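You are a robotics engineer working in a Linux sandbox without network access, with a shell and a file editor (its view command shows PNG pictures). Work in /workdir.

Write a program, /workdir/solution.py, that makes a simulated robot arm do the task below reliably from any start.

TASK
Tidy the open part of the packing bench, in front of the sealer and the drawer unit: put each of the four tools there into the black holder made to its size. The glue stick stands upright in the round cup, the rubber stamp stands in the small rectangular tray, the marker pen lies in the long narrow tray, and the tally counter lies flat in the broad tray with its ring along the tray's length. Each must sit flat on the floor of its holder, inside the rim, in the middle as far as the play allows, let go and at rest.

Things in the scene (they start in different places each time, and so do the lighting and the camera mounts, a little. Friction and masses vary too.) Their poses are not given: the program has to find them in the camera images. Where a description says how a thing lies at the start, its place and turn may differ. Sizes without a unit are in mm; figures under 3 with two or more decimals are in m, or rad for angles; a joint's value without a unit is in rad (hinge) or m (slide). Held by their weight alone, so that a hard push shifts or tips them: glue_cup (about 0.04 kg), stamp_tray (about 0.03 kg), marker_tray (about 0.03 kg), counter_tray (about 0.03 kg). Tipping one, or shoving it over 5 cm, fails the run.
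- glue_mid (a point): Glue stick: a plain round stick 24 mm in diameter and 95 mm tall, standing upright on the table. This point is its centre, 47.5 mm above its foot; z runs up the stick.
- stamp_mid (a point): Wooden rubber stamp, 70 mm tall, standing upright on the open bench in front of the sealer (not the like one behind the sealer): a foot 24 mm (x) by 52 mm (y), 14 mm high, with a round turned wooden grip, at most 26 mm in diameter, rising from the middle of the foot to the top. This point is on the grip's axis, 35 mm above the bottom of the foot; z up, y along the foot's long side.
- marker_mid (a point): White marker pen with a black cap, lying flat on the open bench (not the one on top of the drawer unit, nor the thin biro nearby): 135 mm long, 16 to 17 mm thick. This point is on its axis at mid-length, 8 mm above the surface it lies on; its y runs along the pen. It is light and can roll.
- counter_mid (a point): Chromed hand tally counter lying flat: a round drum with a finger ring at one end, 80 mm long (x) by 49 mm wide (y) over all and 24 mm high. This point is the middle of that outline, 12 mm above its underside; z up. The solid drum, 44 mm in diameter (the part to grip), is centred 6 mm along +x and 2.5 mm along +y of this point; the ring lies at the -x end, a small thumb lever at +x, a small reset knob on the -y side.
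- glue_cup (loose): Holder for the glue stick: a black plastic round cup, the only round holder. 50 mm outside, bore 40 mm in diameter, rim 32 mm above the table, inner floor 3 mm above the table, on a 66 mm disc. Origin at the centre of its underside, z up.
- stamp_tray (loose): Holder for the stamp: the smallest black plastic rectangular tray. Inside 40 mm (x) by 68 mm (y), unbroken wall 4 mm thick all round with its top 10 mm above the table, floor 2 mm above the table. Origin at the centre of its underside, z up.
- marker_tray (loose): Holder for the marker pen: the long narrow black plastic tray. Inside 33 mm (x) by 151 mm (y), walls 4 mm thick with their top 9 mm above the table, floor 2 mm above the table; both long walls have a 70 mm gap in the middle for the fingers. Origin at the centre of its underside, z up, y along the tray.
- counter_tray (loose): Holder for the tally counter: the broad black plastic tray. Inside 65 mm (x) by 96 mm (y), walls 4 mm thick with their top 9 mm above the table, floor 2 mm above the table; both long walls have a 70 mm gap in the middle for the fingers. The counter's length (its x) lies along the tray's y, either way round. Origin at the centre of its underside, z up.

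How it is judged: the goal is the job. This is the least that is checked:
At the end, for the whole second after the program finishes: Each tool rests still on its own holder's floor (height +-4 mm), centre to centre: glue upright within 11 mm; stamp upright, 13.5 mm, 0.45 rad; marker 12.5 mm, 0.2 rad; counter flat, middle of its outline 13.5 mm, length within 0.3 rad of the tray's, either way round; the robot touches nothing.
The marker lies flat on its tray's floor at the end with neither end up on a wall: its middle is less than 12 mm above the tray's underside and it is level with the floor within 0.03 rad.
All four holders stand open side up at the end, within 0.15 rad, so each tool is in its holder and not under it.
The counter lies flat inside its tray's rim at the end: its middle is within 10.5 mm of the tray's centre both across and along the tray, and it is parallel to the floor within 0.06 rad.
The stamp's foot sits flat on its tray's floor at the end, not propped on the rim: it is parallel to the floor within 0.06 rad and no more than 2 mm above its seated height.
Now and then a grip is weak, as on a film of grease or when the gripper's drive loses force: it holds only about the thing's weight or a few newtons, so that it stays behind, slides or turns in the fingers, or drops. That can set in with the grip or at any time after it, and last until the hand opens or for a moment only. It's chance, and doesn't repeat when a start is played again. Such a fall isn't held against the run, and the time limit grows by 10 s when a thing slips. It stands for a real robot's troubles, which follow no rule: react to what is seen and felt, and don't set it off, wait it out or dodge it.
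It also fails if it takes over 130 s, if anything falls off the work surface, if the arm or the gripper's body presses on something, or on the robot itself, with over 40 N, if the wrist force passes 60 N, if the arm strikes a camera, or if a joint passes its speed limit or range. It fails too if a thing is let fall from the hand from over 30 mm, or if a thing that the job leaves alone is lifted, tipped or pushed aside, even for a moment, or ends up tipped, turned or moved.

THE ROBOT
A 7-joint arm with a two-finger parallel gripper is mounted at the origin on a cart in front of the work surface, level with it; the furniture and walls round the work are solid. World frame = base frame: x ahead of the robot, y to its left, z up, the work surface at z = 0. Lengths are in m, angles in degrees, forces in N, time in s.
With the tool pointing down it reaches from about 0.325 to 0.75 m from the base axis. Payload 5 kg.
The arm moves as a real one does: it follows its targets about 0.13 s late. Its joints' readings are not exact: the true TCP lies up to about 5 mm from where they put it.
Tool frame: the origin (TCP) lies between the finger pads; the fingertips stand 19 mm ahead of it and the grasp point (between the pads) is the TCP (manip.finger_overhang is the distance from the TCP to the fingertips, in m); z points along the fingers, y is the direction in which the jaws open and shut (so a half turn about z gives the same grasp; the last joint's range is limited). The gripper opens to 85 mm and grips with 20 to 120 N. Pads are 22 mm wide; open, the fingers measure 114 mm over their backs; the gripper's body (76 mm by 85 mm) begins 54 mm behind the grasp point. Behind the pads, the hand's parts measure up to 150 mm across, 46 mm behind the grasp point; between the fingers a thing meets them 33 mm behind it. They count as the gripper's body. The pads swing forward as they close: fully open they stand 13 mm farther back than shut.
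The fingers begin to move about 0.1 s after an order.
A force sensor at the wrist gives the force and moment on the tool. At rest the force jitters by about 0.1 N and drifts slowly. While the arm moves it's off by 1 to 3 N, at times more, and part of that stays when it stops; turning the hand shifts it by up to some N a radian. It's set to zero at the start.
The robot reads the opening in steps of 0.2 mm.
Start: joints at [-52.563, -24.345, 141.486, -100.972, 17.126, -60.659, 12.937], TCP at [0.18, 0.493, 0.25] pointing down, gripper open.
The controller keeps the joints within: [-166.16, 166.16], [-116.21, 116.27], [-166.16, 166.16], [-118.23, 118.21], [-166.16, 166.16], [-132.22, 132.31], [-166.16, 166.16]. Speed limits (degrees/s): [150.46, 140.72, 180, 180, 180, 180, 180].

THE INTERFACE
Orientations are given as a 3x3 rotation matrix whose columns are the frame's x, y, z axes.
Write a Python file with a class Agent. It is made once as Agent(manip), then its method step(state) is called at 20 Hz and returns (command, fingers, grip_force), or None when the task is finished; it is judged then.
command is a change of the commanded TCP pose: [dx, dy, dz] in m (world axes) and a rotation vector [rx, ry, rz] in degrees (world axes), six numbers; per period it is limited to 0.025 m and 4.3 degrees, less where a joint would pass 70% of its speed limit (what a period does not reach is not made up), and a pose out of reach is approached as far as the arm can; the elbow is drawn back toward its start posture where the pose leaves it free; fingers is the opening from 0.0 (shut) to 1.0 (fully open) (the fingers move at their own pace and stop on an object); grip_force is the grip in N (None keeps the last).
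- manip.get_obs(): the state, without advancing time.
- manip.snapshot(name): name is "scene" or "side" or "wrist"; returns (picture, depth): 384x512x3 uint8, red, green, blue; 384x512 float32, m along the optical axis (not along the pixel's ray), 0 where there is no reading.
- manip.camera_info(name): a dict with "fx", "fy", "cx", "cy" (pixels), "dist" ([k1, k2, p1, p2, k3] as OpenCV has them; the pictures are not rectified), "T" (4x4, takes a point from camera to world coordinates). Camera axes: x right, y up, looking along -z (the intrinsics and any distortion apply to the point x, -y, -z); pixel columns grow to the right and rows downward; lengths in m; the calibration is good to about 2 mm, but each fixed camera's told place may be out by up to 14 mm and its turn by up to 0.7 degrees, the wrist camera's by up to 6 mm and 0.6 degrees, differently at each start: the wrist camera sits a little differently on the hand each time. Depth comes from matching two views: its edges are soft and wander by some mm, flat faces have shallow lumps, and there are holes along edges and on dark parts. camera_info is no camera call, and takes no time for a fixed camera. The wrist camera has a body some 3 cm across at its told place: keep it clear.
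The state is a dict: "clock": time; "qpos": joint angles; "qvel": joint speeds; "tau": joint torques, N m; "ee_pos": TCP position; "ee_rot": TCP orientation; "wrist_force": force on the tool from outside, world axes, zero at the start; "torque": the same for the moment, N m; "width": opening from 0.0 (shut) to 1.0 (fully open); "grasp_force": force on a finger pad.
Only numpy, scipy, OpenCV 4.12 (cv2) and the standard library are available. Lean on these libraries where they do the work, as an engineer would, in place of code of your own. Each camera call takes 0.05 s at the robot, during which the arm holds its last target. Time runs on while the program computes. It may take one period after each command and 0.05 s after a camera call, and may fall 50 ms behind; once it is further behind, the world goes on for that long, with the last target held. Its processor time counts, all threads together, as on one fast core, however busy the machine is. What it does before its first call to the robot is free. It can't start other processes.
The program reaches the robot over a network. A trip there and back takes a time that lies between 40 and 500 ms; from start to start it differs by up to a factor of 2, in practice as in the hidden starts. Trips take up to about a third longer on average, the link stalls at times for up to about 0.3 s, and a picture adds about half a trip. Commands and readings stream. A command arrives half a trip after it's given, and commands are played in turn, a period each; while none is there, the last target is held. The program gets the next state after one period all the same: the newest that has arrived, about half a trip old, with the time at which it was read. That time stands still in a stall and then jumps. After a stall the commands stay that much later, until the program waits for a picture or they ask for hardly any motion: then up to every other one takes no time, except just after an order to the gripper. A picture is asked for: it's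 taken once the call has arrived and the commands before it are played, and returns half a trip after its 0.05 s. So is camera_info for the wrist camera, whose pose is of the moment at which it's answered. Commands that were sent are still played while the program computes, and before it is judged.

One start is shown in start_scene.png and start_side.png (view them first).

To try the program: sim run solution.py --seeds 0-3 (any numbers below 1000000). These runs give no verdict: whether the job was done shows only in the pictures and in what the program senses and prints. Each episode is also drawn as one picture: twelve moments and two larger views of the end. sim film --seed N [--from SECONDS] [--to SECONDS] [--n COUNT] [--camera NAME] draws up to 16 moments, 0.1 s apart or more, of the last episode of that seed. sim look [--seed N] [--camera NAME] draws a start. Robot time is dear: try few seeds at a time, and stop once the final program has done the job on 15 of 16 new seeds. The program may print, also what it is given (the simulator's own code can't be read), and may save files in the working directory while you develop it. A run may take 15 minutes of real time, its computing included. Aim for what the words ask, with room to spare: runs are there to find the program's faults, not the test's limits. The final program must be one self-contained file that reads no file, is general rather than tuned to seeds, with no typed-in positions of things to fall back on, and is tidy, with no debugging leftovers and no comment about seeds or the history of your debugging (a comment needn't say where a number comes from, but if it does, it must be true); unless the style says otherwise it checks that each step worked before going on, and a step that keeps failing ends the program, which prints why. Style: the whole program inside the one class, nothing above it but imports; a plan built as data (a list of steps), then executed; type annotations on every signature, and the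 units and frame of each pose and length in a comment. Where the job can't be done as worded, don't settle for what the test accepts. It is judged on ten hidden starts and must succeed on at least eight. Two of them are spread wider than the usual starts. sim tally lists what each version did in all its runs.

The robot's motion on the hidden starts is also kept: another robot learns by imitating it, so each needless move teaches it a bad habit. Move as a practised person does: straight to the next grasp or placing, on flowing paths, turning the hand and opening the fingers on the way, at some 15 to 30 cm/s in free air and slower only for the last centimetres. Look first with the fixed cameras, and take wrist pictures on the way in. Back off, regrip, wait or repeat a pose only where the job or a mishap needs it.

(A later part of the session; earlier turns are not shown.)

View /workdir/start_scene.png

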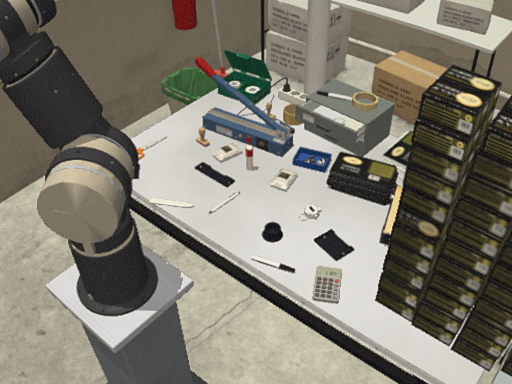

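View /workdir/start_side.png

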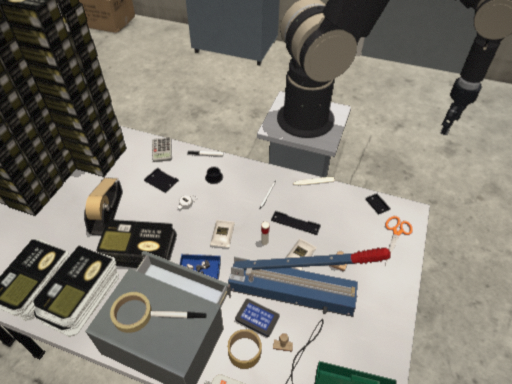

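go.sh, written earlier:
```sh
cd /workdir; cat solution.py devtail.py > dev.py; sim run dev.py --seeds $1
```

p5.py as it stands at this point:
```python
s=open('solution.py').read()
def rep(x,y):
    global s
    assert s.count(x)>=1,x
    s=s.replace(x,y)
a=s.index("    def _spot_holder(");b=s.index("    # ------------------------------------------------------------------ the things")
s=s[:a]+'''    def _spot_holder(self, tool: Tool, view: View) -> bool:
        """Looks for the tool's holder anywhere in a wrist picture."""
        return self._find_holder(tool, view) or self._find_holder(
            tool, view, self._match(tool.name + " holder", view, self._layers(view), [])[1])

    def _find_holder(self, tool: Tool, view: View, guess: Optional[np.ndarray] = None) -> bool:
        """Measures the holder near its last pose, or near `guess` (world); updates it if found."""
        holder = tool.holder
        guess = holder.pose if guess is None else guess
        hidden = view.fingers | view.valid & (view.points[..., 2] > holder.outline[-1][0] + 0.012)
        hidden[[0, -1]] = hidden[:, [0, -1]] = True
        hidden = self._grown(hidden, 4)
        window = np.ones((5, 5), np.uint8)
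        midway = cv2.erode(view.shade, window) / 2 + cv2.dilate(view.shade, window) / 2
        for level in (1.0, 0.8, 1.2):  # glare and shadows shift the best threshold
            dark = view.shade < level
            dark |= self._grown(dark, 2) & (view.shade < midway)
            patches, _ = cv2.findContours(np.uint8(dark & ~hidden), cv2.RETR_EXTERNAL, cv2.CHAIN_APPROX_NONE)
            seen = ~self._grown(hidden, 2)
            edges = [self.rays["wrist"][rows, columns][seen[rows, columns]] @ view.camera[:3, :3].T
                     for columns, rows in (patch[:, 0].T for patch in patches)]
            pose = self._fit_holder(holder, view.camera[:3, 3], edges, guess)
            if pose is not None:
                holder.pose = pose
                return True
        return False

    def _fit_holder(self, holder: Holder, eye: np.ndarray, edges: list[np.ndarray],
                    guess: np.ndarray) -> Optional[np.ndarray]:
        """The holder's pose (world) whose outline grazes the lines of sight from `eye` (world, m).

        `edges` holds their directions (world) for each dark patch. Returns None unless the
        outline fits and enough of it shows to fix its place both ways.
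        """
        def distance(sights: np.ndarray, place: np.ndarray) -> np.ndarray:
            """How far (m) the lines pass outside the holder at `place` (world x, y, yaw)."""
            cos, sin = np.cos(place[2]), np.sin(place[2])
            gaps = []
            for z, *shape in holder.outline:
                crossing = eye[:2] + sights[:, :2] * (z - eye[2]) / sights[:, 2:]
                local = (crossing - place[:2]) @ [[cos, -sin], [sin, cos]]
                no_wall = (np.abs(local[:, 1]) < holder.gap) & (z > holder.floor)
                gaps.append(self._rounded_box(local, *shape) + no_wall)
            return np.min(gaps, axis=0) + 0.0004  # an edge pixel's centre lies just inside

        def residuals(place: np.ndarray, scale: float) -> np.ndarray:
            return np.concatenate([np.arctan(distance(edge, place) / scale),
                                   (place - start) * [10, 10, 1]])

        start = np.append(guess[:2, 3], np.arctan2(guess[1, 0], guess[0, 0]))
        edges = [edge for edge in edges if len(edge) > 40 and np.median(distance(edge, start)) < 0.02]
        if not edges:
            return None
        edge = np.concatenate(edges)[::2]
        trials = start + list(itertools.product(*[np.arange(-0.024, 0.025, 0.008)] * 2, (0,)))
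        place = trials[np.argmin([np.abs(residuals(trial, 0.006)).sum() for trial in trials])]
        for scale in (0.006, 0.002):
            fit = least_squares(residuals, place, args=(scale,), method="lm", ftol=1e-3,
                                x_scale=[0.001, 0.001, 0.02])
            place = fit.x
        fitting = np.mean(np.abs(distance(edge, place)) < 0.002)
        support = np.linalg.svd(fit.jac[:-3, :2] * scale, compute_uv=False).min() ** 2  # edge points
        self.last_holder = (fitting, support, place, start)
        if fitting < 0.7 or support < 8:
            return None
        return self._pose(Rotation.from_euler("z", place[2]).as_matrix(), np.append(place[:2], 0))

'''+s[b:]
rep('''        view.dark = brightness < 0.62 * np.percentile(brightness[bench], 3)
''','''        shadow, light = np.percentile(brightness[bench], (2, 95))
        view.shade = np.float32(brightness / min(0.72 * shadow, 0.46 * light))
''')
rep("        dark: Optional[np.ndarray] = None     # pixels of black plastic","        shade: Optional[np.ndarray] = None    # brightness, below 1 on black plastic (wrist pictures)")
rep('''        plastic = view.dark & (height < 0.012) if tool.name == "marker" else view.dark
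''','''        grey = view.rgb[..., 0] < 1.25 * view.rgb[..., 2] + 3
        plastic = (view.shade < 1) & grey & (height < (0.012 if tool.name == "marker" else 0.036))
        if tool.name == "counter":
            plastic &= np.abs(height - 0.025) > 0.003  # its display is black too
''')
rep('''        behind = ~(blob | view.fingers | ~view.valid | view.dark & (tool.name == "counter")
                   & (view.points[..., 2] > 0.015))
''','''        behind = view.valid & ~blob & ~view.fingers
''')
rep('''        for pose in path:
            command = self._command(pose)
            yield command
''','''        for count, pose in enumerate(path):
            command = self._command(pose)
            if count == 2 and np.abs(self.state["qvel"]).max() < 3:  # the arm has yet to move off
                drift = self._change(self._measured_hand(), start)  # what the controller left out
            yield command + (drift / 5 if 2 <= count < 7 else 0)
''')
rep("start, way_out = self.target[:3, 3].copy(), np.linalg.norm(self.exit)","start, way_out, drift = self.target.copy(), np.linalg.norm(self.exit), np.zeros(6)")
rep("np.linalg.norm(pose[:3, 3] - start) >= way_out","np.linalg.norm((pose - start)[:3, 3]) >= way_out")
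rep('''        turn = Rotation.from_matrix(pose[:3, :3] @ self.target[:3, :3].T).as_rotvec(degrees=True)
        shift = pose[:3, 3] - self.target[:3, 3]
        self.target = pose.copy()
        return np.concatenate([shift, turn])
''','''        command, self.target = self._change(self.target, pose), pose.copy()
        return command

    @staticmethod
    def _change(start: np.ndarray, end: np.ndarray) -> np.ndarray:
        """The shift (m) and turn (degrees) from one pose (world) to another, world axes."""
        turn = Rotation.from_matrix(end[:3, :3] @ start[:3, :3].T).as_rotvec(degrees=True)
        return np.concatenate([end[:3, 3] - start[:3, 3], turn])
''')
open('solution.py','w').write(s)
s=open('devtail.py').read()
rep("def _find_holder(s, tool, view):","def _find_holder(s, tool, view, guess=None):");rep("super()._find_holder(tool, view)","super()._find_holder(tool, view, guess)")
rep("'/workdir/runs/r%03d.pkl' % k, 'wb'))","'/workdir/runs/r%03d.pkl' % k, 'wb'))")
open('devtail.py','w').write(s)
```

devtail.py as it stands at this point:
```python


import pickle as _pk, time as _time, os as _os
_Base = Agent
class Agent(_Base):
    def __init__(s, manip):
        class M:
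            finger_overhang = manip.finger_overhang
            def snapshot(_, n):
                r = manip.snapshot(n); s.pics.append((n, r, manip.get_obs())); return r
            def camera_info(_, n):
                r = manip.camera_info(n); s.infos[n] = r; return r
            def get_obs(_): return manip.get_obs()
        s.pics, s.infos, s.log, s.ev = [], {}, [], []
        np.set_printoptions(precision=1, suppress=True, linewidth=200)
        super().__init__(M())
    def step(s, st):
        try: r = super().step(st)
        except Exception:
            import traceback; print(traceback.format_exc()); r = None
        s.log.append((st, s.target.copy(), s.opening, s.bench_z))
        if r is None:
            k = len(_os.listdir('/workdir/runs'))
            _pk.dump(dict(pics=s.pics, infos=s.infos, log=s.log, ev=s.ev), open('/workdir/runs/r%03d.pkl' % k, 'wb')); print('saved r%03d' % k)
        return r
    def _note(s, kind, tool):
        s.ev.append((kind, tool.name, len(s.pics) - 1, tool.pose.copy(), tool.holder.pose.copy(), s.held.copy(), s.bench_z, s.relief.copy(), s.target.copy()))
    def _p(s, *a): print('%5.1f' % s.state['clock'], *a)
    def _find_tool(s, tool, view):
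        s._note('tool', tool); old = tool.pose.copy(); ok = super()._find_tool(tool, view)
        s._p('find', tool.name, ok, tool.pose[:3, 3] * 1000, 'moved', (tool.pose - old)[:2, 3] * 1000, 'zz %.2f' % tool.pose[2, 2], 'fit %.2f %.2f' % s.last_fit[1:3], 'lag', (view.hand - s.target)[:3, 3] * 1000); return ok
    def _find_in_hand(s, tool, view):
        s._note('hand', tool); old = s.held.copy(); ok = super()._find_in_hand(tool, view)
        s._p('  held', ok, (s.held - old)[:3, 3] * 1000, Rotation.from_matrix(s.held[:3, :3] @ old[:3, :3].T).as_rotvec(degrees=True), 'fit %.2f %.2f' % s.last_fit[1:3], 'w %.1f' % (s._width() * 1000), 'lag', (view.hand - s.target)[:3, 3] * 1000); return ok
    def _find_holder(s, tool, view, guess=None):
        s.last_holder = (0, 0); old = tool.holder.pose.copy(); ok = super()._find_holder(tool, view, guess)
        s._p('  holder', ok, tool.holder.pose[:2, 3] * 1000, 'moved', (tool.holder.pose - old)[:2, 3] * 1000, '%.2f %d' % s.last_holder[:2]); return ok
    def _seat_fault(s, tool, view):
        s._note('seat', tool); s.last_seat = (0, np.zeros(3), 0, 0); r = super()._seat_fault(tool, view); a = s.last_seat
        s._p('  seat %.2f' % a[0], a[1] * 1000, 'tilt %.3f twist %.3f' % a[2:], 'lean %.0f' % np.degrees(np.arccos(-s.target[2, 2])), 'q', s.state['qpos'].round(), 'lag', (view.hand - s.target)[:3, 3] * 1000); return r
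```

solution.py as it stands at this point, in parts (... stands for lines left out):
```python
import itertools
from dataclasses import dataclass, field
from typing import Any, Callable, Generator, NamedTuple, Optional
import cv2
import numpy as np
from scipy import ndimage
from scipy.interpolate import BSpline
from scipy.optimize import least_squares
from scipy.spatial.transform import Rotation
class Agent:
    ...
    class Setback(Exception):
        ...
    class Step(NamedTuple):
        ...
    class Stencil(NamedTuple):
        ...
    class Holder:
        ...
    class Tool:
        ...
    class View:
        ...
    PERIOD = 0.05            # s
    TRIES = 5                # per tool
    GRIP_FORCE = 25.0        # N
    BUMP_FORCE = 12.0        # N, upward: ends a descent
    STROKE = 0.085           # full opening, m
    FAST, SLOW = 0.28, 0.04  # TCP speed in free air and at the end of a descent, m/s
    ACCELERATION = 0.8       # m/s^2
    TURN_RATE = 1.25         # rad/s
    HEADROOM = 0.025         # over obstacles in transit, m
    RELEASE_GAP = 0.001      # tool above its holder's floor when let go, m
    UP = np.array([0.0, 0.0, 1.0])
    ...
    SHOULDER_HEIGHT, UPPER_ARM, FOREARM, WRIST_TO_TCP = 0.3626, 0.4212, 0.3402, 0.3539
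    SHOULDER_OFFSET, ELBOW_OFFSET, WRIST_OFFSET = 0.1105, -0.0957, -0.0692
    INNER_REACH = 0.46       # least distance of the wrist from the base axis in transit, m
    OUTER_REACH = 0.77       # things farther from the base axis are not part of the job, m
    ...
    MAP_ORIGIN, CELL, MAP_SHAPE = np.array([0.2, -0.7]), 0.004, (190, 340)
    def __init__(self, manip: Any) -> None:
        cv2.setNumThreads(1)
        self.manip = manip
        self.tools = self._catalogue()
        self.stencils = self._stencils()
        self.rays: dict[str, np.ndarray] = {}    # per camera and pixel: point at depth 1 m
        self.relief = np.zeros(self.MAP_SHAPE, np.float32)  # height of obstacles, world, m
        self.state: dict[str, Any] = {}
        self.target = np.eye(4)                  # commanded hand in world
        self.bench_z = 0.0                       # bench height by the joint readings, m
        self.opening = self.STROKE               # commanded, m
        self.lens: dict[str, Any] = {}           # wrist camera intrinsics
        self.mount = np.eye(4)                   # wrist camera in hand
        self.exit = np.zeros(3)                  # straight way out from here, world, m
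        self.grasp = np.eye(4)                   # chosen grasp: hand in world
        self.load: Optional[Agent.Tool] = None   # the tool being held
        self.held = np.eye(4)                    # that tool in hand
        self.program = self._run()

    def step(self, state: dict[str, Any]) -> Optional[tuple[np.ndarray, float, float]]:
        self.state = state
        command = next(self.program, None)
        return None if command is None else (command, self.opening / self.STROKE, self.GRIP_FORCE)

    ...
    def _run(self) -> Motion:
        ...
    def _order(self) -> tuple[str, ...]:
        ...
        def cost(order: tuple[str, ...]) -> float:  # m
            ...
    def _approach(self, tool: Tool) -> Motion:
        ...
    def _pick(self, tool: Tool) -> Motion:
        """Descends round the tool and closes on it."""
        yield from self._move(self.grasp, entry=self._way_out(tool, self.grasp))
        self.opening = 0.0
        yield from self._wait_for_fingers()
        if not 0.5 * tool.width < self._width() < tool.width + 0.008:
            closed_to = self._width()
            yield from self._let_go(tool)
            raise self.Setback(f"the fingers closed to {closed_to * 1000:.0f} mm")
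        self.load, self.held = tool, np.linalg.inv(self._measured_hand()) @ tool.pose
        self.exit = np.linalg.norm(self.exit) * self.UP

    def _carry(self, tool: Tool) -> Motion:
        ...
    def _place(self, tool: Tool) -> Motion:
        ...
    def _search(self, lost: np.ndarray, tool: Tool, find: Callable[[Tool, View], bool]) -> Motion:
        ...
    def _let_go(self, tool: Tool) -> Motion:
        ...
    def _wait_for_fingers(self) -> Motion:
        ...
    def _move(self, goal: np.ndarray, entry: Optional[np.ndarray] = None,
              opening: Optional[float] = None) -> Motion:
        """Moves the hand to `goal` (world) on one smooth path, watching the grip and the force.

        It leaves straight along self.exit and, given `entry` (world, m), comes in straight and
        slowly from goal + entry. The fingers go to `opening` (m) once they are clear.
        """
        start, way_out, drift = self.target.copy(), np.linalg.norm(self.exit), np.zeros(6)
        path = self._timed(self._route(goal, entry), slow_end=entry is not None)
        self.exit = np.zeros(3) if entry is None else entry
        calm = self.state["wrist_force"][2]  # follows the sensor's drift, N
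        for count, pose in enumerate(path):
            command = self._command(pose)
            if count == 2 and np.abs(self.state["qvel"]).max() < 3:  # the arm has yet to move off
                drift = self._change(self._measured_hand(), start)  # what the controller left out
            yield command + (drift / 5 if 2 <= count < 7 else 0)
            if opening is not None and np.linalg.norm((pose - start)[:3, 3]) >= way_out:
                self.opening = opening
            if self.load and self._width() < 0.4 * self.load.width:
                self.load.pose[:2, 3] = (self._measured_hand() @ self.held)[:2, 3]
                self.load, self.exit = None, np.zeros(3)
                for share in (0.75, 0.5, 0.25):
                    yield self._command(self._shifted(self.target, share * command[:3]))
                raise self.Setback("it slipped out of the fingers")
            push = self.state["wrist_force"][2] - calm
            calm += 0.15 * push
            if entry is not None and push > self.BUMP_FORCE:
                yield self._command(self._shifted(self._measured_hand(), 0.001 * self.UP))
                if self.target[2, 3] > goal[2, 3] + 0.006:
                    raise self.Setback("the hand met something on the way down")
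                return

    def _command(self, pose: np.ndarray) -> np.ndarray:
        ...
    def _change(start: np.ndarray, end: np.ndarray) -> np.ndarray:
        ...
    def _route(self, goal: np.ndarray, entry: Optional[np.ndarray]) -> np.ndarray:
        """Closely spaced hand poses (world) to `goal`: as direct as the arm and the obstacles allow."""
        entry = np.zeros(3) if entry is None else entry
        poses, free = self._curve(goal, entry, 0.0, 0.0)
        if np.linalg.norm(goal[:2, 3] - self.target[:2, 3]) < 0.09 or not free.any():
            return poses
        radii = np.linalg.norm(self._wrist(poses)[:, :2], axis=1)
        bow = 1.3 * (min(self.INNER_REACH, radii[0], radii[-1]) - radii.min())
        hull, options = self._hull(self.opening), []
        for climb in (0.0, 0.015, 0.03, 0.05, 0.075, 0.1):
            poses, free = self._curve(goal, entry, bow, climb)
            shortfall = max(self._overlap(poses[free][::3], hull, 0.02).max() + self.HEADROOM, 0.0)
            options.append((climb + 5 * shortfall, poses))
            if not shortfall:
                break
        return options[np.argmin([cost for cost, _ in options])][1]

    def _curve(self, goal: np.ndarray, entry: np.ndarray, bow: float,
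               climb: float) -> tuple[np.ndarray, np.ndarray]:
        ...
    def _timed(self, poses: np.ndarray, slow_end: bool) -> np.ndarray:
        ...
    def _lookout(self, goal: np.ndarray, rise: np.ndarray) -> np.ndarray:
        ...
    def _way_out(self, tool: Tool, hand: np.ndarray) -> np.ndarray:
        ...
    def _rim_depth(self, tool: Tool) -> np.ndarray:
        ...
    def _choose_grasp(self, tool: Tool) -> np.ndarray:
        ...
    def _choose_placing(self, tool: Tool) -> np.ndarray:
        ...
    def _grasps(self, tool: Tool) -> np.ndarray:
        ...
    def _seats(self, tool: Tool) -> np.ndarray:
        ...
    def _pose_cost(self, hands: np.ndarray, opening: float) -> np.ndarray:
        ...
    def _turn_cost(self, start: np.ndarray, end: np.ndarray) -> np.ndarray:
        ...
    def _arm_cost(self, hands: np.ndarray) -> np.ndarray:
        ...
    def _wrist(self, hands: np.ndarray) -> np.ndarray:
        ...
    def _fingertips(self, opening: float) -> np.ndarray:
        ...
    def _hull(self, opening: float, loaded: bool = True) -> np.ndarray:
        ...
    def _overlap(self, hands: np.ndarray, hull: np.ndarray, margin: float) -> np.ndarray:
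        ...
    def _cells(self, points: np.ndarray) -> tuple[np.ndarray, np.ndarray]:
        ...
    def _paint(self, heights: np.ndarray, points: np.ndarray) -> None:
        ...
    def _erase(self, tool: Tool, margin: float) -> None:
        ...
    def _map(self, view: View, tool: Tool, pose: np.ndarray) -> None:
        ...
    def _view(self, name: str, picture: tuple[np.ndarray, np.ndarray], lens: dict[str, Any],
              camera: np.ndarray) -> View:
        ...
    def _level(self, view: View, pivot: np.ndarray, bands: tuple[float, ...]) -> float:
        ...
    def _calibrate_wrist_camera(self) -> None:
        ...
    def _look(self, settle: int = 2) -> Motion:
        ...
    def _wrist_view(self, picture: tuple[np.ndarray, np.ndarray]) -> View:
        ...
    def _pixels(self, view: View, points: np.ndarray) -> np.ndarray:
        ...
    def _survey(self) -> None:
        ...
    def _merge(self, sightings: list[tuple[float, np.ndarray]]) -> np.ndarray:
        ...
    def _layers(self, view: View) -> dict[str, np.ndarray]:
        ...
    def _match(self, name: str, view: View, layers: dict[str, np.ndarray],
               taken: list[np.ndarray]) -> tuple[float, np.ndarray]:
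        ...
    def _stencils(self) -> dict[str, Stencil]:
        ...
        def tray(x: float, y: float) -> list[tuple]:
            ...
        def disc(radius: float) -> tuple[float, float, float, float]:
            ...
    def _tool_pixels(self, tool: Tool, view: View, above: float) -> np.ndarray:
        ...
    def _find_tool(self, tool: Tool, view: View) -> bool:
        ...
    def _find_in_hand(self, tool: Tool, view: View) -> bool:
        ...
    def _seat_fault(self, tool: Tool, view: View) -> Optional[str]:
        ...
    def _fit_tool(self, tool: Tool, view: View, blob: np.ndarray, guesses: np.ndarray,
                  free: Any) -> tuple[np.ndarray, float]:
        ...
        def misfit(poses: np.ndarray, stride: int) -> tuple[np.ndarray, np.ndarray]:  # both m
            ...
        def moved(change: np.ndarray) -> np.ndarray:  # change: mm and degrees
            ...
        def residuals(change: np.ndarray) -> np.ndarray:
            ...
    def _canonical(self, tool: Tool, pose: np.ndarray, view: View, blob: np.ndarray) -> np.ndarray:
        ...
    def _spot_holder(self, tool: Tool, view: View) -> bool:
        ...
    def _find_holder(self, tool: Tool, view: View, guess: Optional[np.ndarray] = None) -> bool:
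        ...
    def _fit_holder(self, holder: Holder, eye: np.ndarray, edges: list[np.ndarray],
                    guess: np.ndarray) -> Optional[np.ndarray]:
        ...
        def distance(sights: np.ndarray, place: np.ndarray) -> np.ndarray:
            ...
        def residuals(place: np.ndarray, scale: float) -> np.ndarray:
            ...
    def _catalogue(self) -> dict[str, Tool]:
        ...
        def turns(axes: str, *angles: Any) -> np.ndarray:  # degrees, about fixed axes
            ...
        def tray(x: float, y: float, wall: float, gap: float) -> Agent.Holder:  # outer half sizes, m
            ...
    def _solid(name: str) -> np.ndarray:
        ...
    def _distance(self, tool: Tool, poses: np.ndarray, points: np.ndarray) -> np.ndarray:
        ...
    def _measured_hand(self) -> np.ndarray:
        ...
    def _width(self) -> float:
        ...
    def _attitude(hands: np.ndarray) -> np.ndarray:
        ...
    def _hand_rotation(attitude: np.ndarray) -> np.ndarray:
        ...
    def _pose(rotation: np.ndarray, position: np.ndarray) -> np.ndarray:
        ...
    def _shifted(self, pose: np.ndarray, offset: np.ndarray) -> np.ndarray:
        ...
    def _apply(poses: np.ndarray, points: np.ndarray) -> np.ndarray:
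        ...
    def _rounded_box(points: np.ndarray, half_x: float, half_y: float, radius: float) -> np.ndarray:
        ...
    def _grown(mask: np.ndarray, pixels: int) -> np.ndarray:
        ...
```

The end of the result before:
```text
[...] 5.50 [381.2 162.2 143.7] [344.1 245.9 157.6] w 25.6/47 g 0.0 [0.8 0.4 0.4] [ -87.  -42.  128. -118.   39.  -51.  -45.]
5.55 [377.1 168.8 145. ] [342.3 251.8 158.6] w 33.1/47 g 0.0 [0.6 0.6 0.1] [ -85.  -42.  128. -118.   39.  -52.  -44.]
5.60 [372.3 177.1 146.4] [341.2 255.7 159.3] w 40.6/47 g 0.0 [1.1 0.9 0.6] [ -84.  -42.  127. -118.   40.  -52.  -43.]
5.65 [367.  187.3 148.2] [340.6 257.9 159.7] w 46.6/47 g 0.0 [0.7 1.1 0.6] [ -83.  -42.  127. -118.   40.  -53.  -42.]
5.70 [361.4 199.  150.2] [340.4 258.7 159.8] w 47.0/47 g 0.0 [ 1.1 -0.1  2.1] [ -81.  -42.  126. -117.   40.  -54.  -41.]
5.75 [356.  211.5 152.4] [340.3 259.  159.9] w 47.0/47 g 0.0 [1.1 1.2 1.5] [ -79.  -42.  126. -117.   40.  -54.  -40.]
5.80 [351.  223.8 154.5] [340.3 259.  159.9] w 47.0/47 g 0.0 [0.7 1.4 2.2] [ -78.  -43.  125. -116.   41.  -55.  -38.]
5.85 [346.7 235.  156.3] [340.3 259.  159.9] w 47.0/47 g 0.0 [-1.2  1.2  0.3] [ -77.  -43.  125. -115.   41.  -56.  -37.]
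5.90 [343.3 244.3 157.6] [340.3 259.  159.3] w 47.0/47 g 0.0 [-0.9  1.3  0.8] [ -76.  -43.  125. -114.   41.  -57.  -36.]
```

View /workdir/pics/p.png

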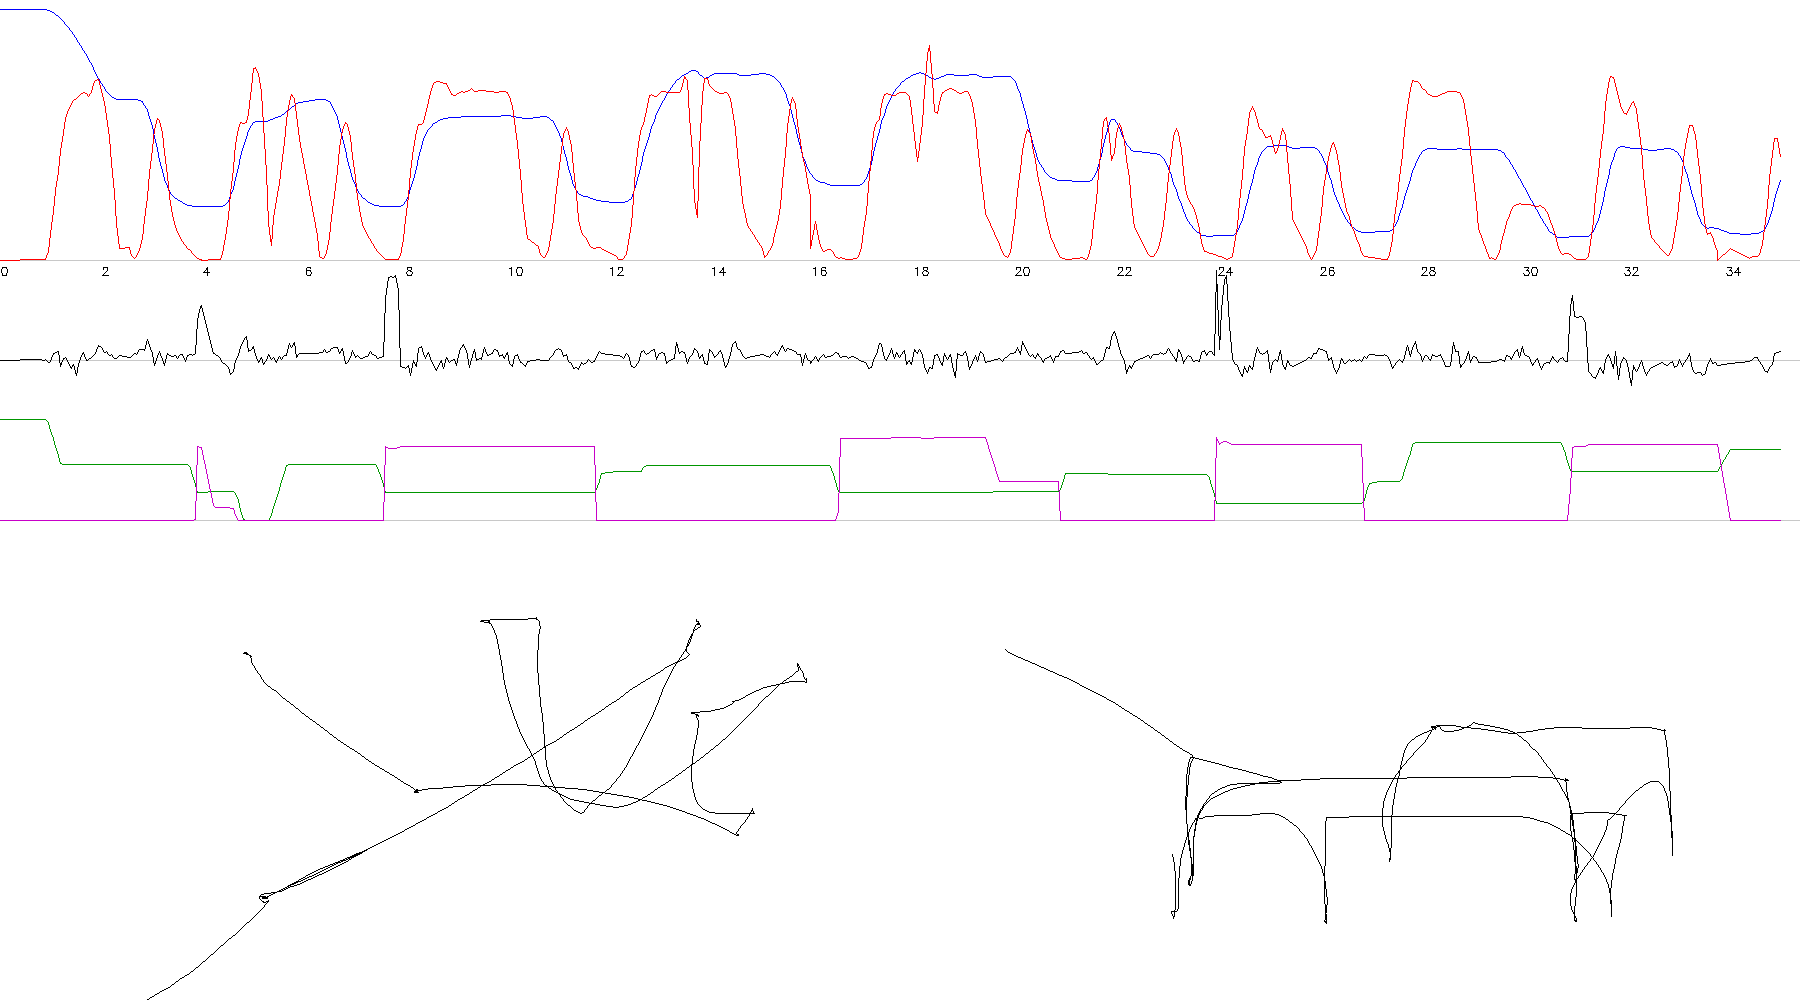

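```bash
cd /workdir; cat > p6.py <<'E'
s=open('solution.py').read()
def rep(x,y):
    global s
    assert s.count(x)>=1,x
    s=s.replace(x,y)
rep("bow = 1.3 * (min(self.INNER_REACH, radii[0], radii[-1]) - radii.min())","bow = 1.3 * max(min(self.INNER_REACH, radii[0], radii[-1]) - radii.min(), 0.0)")
rep("self.opening / self.STROKE, self.GRIP_FORCE)","self.opening / self.STROKE, self.force)")
rep("        self.lens: dict","        self.force = self.GRIP_FORCE             # commanded, N\n        self.lens: dict")
rep("""            push = self.state""","""            if self.load and self.state["grasp_force"] < 0.5 * self.GRIP_FORCE:
                self.force = 2.5 * self.GRIP_FORCE
            push = self.state""")
rep("        self.opening = 0.0\n","        self.opening, self.force = 0.0, self.GRIP_FORCE\n")
open('solution.py','w').write(s)
s=open('devtail.py').read()
rep("        s.log.append(","""        if s.load and s.log and abs(st['grasp_force'] - s.log[-1][0]['grasp_force']) > 3: s._p('    ~force %.1f -> %.1f cmd %.0f w %.1f z %.0f' % (s.log[-1][0]['grasp_force'], st['grasp_force'], s.force, st['width'] * 85, st['ee_pos'][2] * 1000))
        s.log.append(""")
open('devtail.py','w').write(s)
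E
python3 p6.py; bash go.sh 5-8
```

```text
seed 5: ran (35.27 s, 0.51 s of it while the program computed)
  peaks (forces smoothed over 0.04 s; joint_speed as a share of its limit): {'wrist_N': 22.0, 'joint_speed': 0.41}
  printed:
      4.9 find counter True [ 388.7 -284.4   12. ] moved [-4.7  5.8] zz 1.00 fit 1.00 1.00 lag [-0.2 -0.4  0.4]
      8.8   held True [-1.3  0.4 -0.2] [-0.  -0.8 -0.1] fit 1.00 1.00 w 41.2 lag [-0.6  1.  -0.1]
      8.8   holder True [486.7 108.6] moved [ 2.7 -2. ] 0.98 69
     10.3   seat 1.00 [-0.1  0.6  0. ] tilt 0.005 twist 0.003 lean 4 q [-113.  -62.  134. -104.   61.  -48.  -36.] lag [ 0.1  0.1 -0.8]
     12.6 find marker True [ 643.  -270.3    8. ] moved [ 6.1 -8.6] zz 1.00 fit 1.00 0.98 lag [-0.2  0.8  0.4]
     16.0   held True [-4.2  1.  -0.2] [-10.4  -0.9   0.4] fit 1.00 1.00 w 14.6 lag [0.8 1.3 0.5]
     16.0   holder True [ 503.7 -152. ] moved [-0.2 -3.5] 0.99 32
     17.6   seat 0.99 [-1.5  0.3 -1.3] tilt 0.007 twist 0.006 lean 7 q [-144.  -60.  142. -100.   45.  -44.   91.] lag [-0.2  0.2 -0.7]
     19.6 find glue True [ 577.5 -411.1   47.5] moved [-2.9 -2.5] zz 1.00 fit 0.99 1.00 lag [-0.1  0.9  0.3]
     24.6   held True [ 0.1 -0.2  0.6] [-1.6 -0.6 -0.2] fit 1.00 1.00 w 23.5 lag [-0.5 -0.2  0.4]
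     24.6   holder True [422.8 231.4] moved [ 4.2 -0.4] 1.00 12
     26.2   seat 1.00 [-0.2  0.8 -1.3] tilt 0.021 twist 0.000 lean 21 q [ -86.  -56.  140. -106.   28.  -50.  130.] lag [ 0.1 -0.1 -0.8]
     28.1 find stamp True [630.1  45.9  35. ] moved [ 2.5 -0. ] zz 1.00 fit 0.99 1.00 lag [-0.3  1.8  0.6]
     31.6   held True [3.7 0.1 0.4] [-1.1  0.4 -0. ] fit 1.00 1.00 w 23.3 lag [ 0.7 -2.1  0.4]
     31.6   holder True [643.7 304.3] moved [ 12.3 -10.4] 1.00 51
     33.1   seat 1.00 [ 0.1  3.8 -0.3] tilt 0.001 twist 0.022 lean 1 q [-123.  -62.  160.  -63.   21.  -57.   86.] lag [-1.   1.8 -0.9]
    All four tools are in their holders.
    saved r005
seed 6: ran (36.35 s, 0.66 s of it while the program computed)
  peaks (forces smoothed over 0.04 s; joint_speed as a share of its limit): {'wrist_N': 41.47, 'joint_speed': 0.47}
  printed:
      3.2 find glue True [401.4 175.4  47.5] moved [ 0.8 -7.5] zz 1.00 fit 1.00 1.00 lag [-0.  -0.6  0.4]
      7.8   held True [-0.5  1.4 -0.1] [-0.4  0.1 -6.6] fit 1.00 1.00 w 23.7 lag [ 0.5  0.8 -0.4]
      7.8   holder True [ 349.3 -330.9] moved [ -4.  -15.2] 1.00 30
      9.4   seat 1.00 [-0.3 -1.  -0.7] tilt 0.006 twist 0.000 lean 5 q [-165.  -42.  148. -116.   32.  -34.  -77.] lag [-0.3 -1.   0.5]
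     11.3 find marker True [ 556.4 -275.2    8. ] moved [  1.1 -15.9] zz 1.00 fit 1.00 1.00 lag [-0.1 -0.1  1. ]
     14.4   held True [-2.2 -1.3  0.9] [ 8.9 -0.4 -0.1] fit 1.00 1.00 w 14.4 lag [1.6 0.2 1.5]
     14.4   holder True [ 440.6 -233.3] moved [ -3.5 -17.1] 1.00 49
     16.3   seat 1.00 [ 0.5  1.4 -1.2] tilt 0.006 twist 0.015 lean 5 q [-154.  -48.  155. -116.   37.  -23. -106.] lag [0.8 1.9 0.5]
     18.1 find counter True [ 480.7 -410.1   12. ] moved [ -6.9 -11.9] zz 1.00 fit 1.00 1.00 lag [-2.  -1.1 -0.2]
     25.8   held True [-0.3  1.5 -2.2] [-0.4 -0.2  0.7] fit 1.00 1.00 w 41.4 lag [-0.8  2.1  1. ]
     25.8   holder True [369.2 290.2] moved [  2.8 -13.7] 1.00 46
     27.5   seat 1.00 [ 1.7 -2.8  0.1] tilt 0.001 twist 0.024 lean 15 q [ -83.  -69.  132. -101.   54.  -56.  129.] lag [ 1.2 -2.6 -1.7]
     29.1 find stamp True [568.  286.3  35. ] moved [  4.7 -10.9] zz 1.00 fit 1.00 1.00 lag [-1.  -0.5 -0.2]
     32.6   held True [ 3.  -1.9  0.3] [0.3 0.5 1.6] fit 1.00 1.00 w 23.3 lag [-0.4  1.  -0.2]
     32.6   holder True [658.4  26.7] moved [  1.2 -13.9] 1.00 63
     34.2   seat 1.00 [ 1.1  0.5 -0.3] tilt 0.007 twist 0.029 lean 0 q [-141.  -58.  156.  -76.   27.  -52.  123.] lag [ 0.5 -1.4  0.2]
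    All four tools are in their holders.
    saved r006
seed 7: ran (31.85 s, 0.49 s of it while the program computed)
  peaks (forces smoothed over 0.04 s; joint_speed as a share of its limit): {'wrist_N': 21.15, 'joint_speed': 0.31}
  printed:
      2.8 find counter True [452.5 316.2  12. ] moved [-3.4 -4.4] zz 1.00 fit 0.99 1.00 lag [-0.1 -0.8 -0.2]
      7.7   held True [-1.5  1.2  0.1] [-0.4 -0.2 -0.6] fit 1.00 1.00 w 41.0 lag [-0.4 -0.2 -0.8]
      7.7   holder True [ 516.  -356.8] moved [2.3 1. ] 1.00 65
      9.2   seat 1.00 [-0.3 -1.7  0.1] tilt 0.006 twist 0.012 lean 5 q [-166.  -67.  133.  -87.   58.  -47.   12.] lag [-0.2 -1.3  0.4]
     10.6 find glue True [ 428.5 -352.9   47.5] moved [-2.9 -1.5] zz 1.00 fit 1.00 1.00 lag [-0.6  0.  -1.1]
     14.6   held True [-0.1 -1.2 -1.4] [-0.1 -0.2 -0.1] fit 1.00 1.00 w 23.5 lag [-0.3  0.6  0.2]
     14.6   holder True [ 662.4 -190.8] moved [-1.1 -3.3] 1.00 44
     16.3   seat 1.00 [ 0.4 -0.5 -1.1] tilt 0.006 twist 0.000 lean 5 q [-153.  -63.  141.  -73.   36.  -55.   61.] lag [-0.3 -0.1 -2.3]
     17.8 find marker True [ 526.2 -143.7    8. ] moved [-2.5 -1.6] zz 1.00 fit 0.99 0.98 lag [0.8 0.2 0.5]
     21.7   held True [ 1.5 -1.4 -1.7] [ 4.1 -0.5  0. ] fit 1.00 1.00 w 14.4 lag [-0.7 -0.5  0.4]
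     21.7   holder True [563.9 289.8] moved [7.5 2. ] 1.00 32
     23.2   seat 0.98 [ 0.3  1.8 -1.3] tilt 0.007 twist 0.003 lean 3 q [-111.  -58.  153.  -87.   33.  -40.   99.] lag [ 0.1  1.1 -1.4]
     25.1 find stamp True [612.7  32.7  35. ] moved [-0.6 -1.2] zz 1.00 fit 1.00 1.00 lag [-0.4  1.1  0. ]
     26.8     ~force 24.2 -> 16.8 cmd 25 w 23.5 z 53
     28.2   held True [ 0.3 -0.2  0.7] [ 0.2 -2.6 10.7] fit 1.00 1.00 w 23.7 lag [ 0.1 -2.  -1.4]
     28.2   holder True [485.6 128.4] moved [ 1.8 -5.6] 0.99 58
     29.7   seat 1.00 [-0.   1.8 -0.2] tilt 0.003 twist 0.006 lean 3 q [-118.  -39.  162. -116.   20.  -27.   45.] lag [0.4 3.  2.1]
    All four tools are in their holders.
    saved r007
seed 8: ran (32.36 s, 0.49 s of it while the program computed)
  peaks (forces smoothed over 0.04 s; joint_speed as a share of its limit): {'wrist_N': 12.32, 'joint_speed': 0.48}
  printed:
      2.9 find glue True [386.9 272.2  47.5] moved [-2.4  7.5] zz 1.00 fit 1.00 1.00 lag [ 0.1 -0.7 -0.2]
      7.5   held True [ 1.1  0.1 -0.1] [ 0.1 -0.3  1.9] fit 1.00 1.00 w 23.5 lag [0.7 1.4 0.8]
      7.5   holder True [ 577.4 -247.1] moved [-3.3  3.5] 1.00 32
      9.0   seat 1.00 [-1.1 -1.1 -1. ] tilt 0.014 twist 0.000 lean 0 q [-163.  -53.  153.  -84.   29.  -50.  -97.] lag [-1.  -2.1 -1.2]
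     10.7 find marker True [ 355.9 -250.9    8. ] moved [-4.8  0.8] zz 1.00 fit 1.00 0.99 lag [1.  0.1 0.7]
     14.2   held True [ 0.9 -0.1  0.1] [ 0.7 -0.5  0.6] fit 1.00 1.00 w 13.5 lag [-1.3  0.4 -0.3]
     14.2   holder True [ 524.2 -411.2] moved [-3.6  0.4] 1.00 36
     15.7   seat 1.00 [ 2.7 -0.7 -1.2] tilt 0.005 twist 0.025 lean 15 q [-166.  -65.  143.  -88.   31.  -38. -112.] lag [-0.3 -1.  -0.3]
     17.5 find stamp True [ 477.8 -171.1   35. ] moved [-1.8  2.5] zz 1.00 fit 1.00 1.00 lag [-1.  -1.2 -1.3]
     21.8   held True [ 1.   1.3 -1.2] [ 0.9  1.2 -1.1] fit 1.00 1.00 w 23.1 lag [-0.6  0.9  0.3]
     21.8   holder True [692.8  28.8] moved [-2.2  0.8] 1.00 46
     23.4   seat 1.00 [ 0.1  0.7 -0.4] tilt 0.007 twist 0.016 lean 2 q [-141.  -67.  144.  -63.   37.  -62.   24.] lag [-0.6 -1.5 -3. ]
     25.1 find counter True [461.   73.7  12. ] moved [-12.9   6.2] zz 1.00 fit 0.99 1.00 lag [ 0.5 -0.2 -0.3]
     26.9     ~force 11.4 -> 23.7 cmd 25 w 41.4 z 22
     28.8   held True [ 1.2 -0.9 -1.7] [-0.6 -0.  -0.3] fit 1.00 1.00 w 41.2 lag [-0.7  1.1  1.3]
     28.8   holder True [604.6 301.6] moved [-3.8  1.7] 0.99 67
     30.3   seat 0.99 [0.6 0.1 0.1] tilt 0.004 twist 0.010 lean 1 q [-116.  -65.  149.  -73.   36.  -51.   93.] lag [ 0.3 -1.1 -2.6]
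    All four tools are in their holders.
    saved r008
seed 5 drawn, picture: /workdir/pics/film_22_5.png
seed 6 drawn, picture: /workdir/pics/film_22_6.png
seed 7 drawn, picture: /workdir/pics/film_22_7.png
seed 8 drawn, picture: /workdir/pics/film_22_8.png
4 run
```

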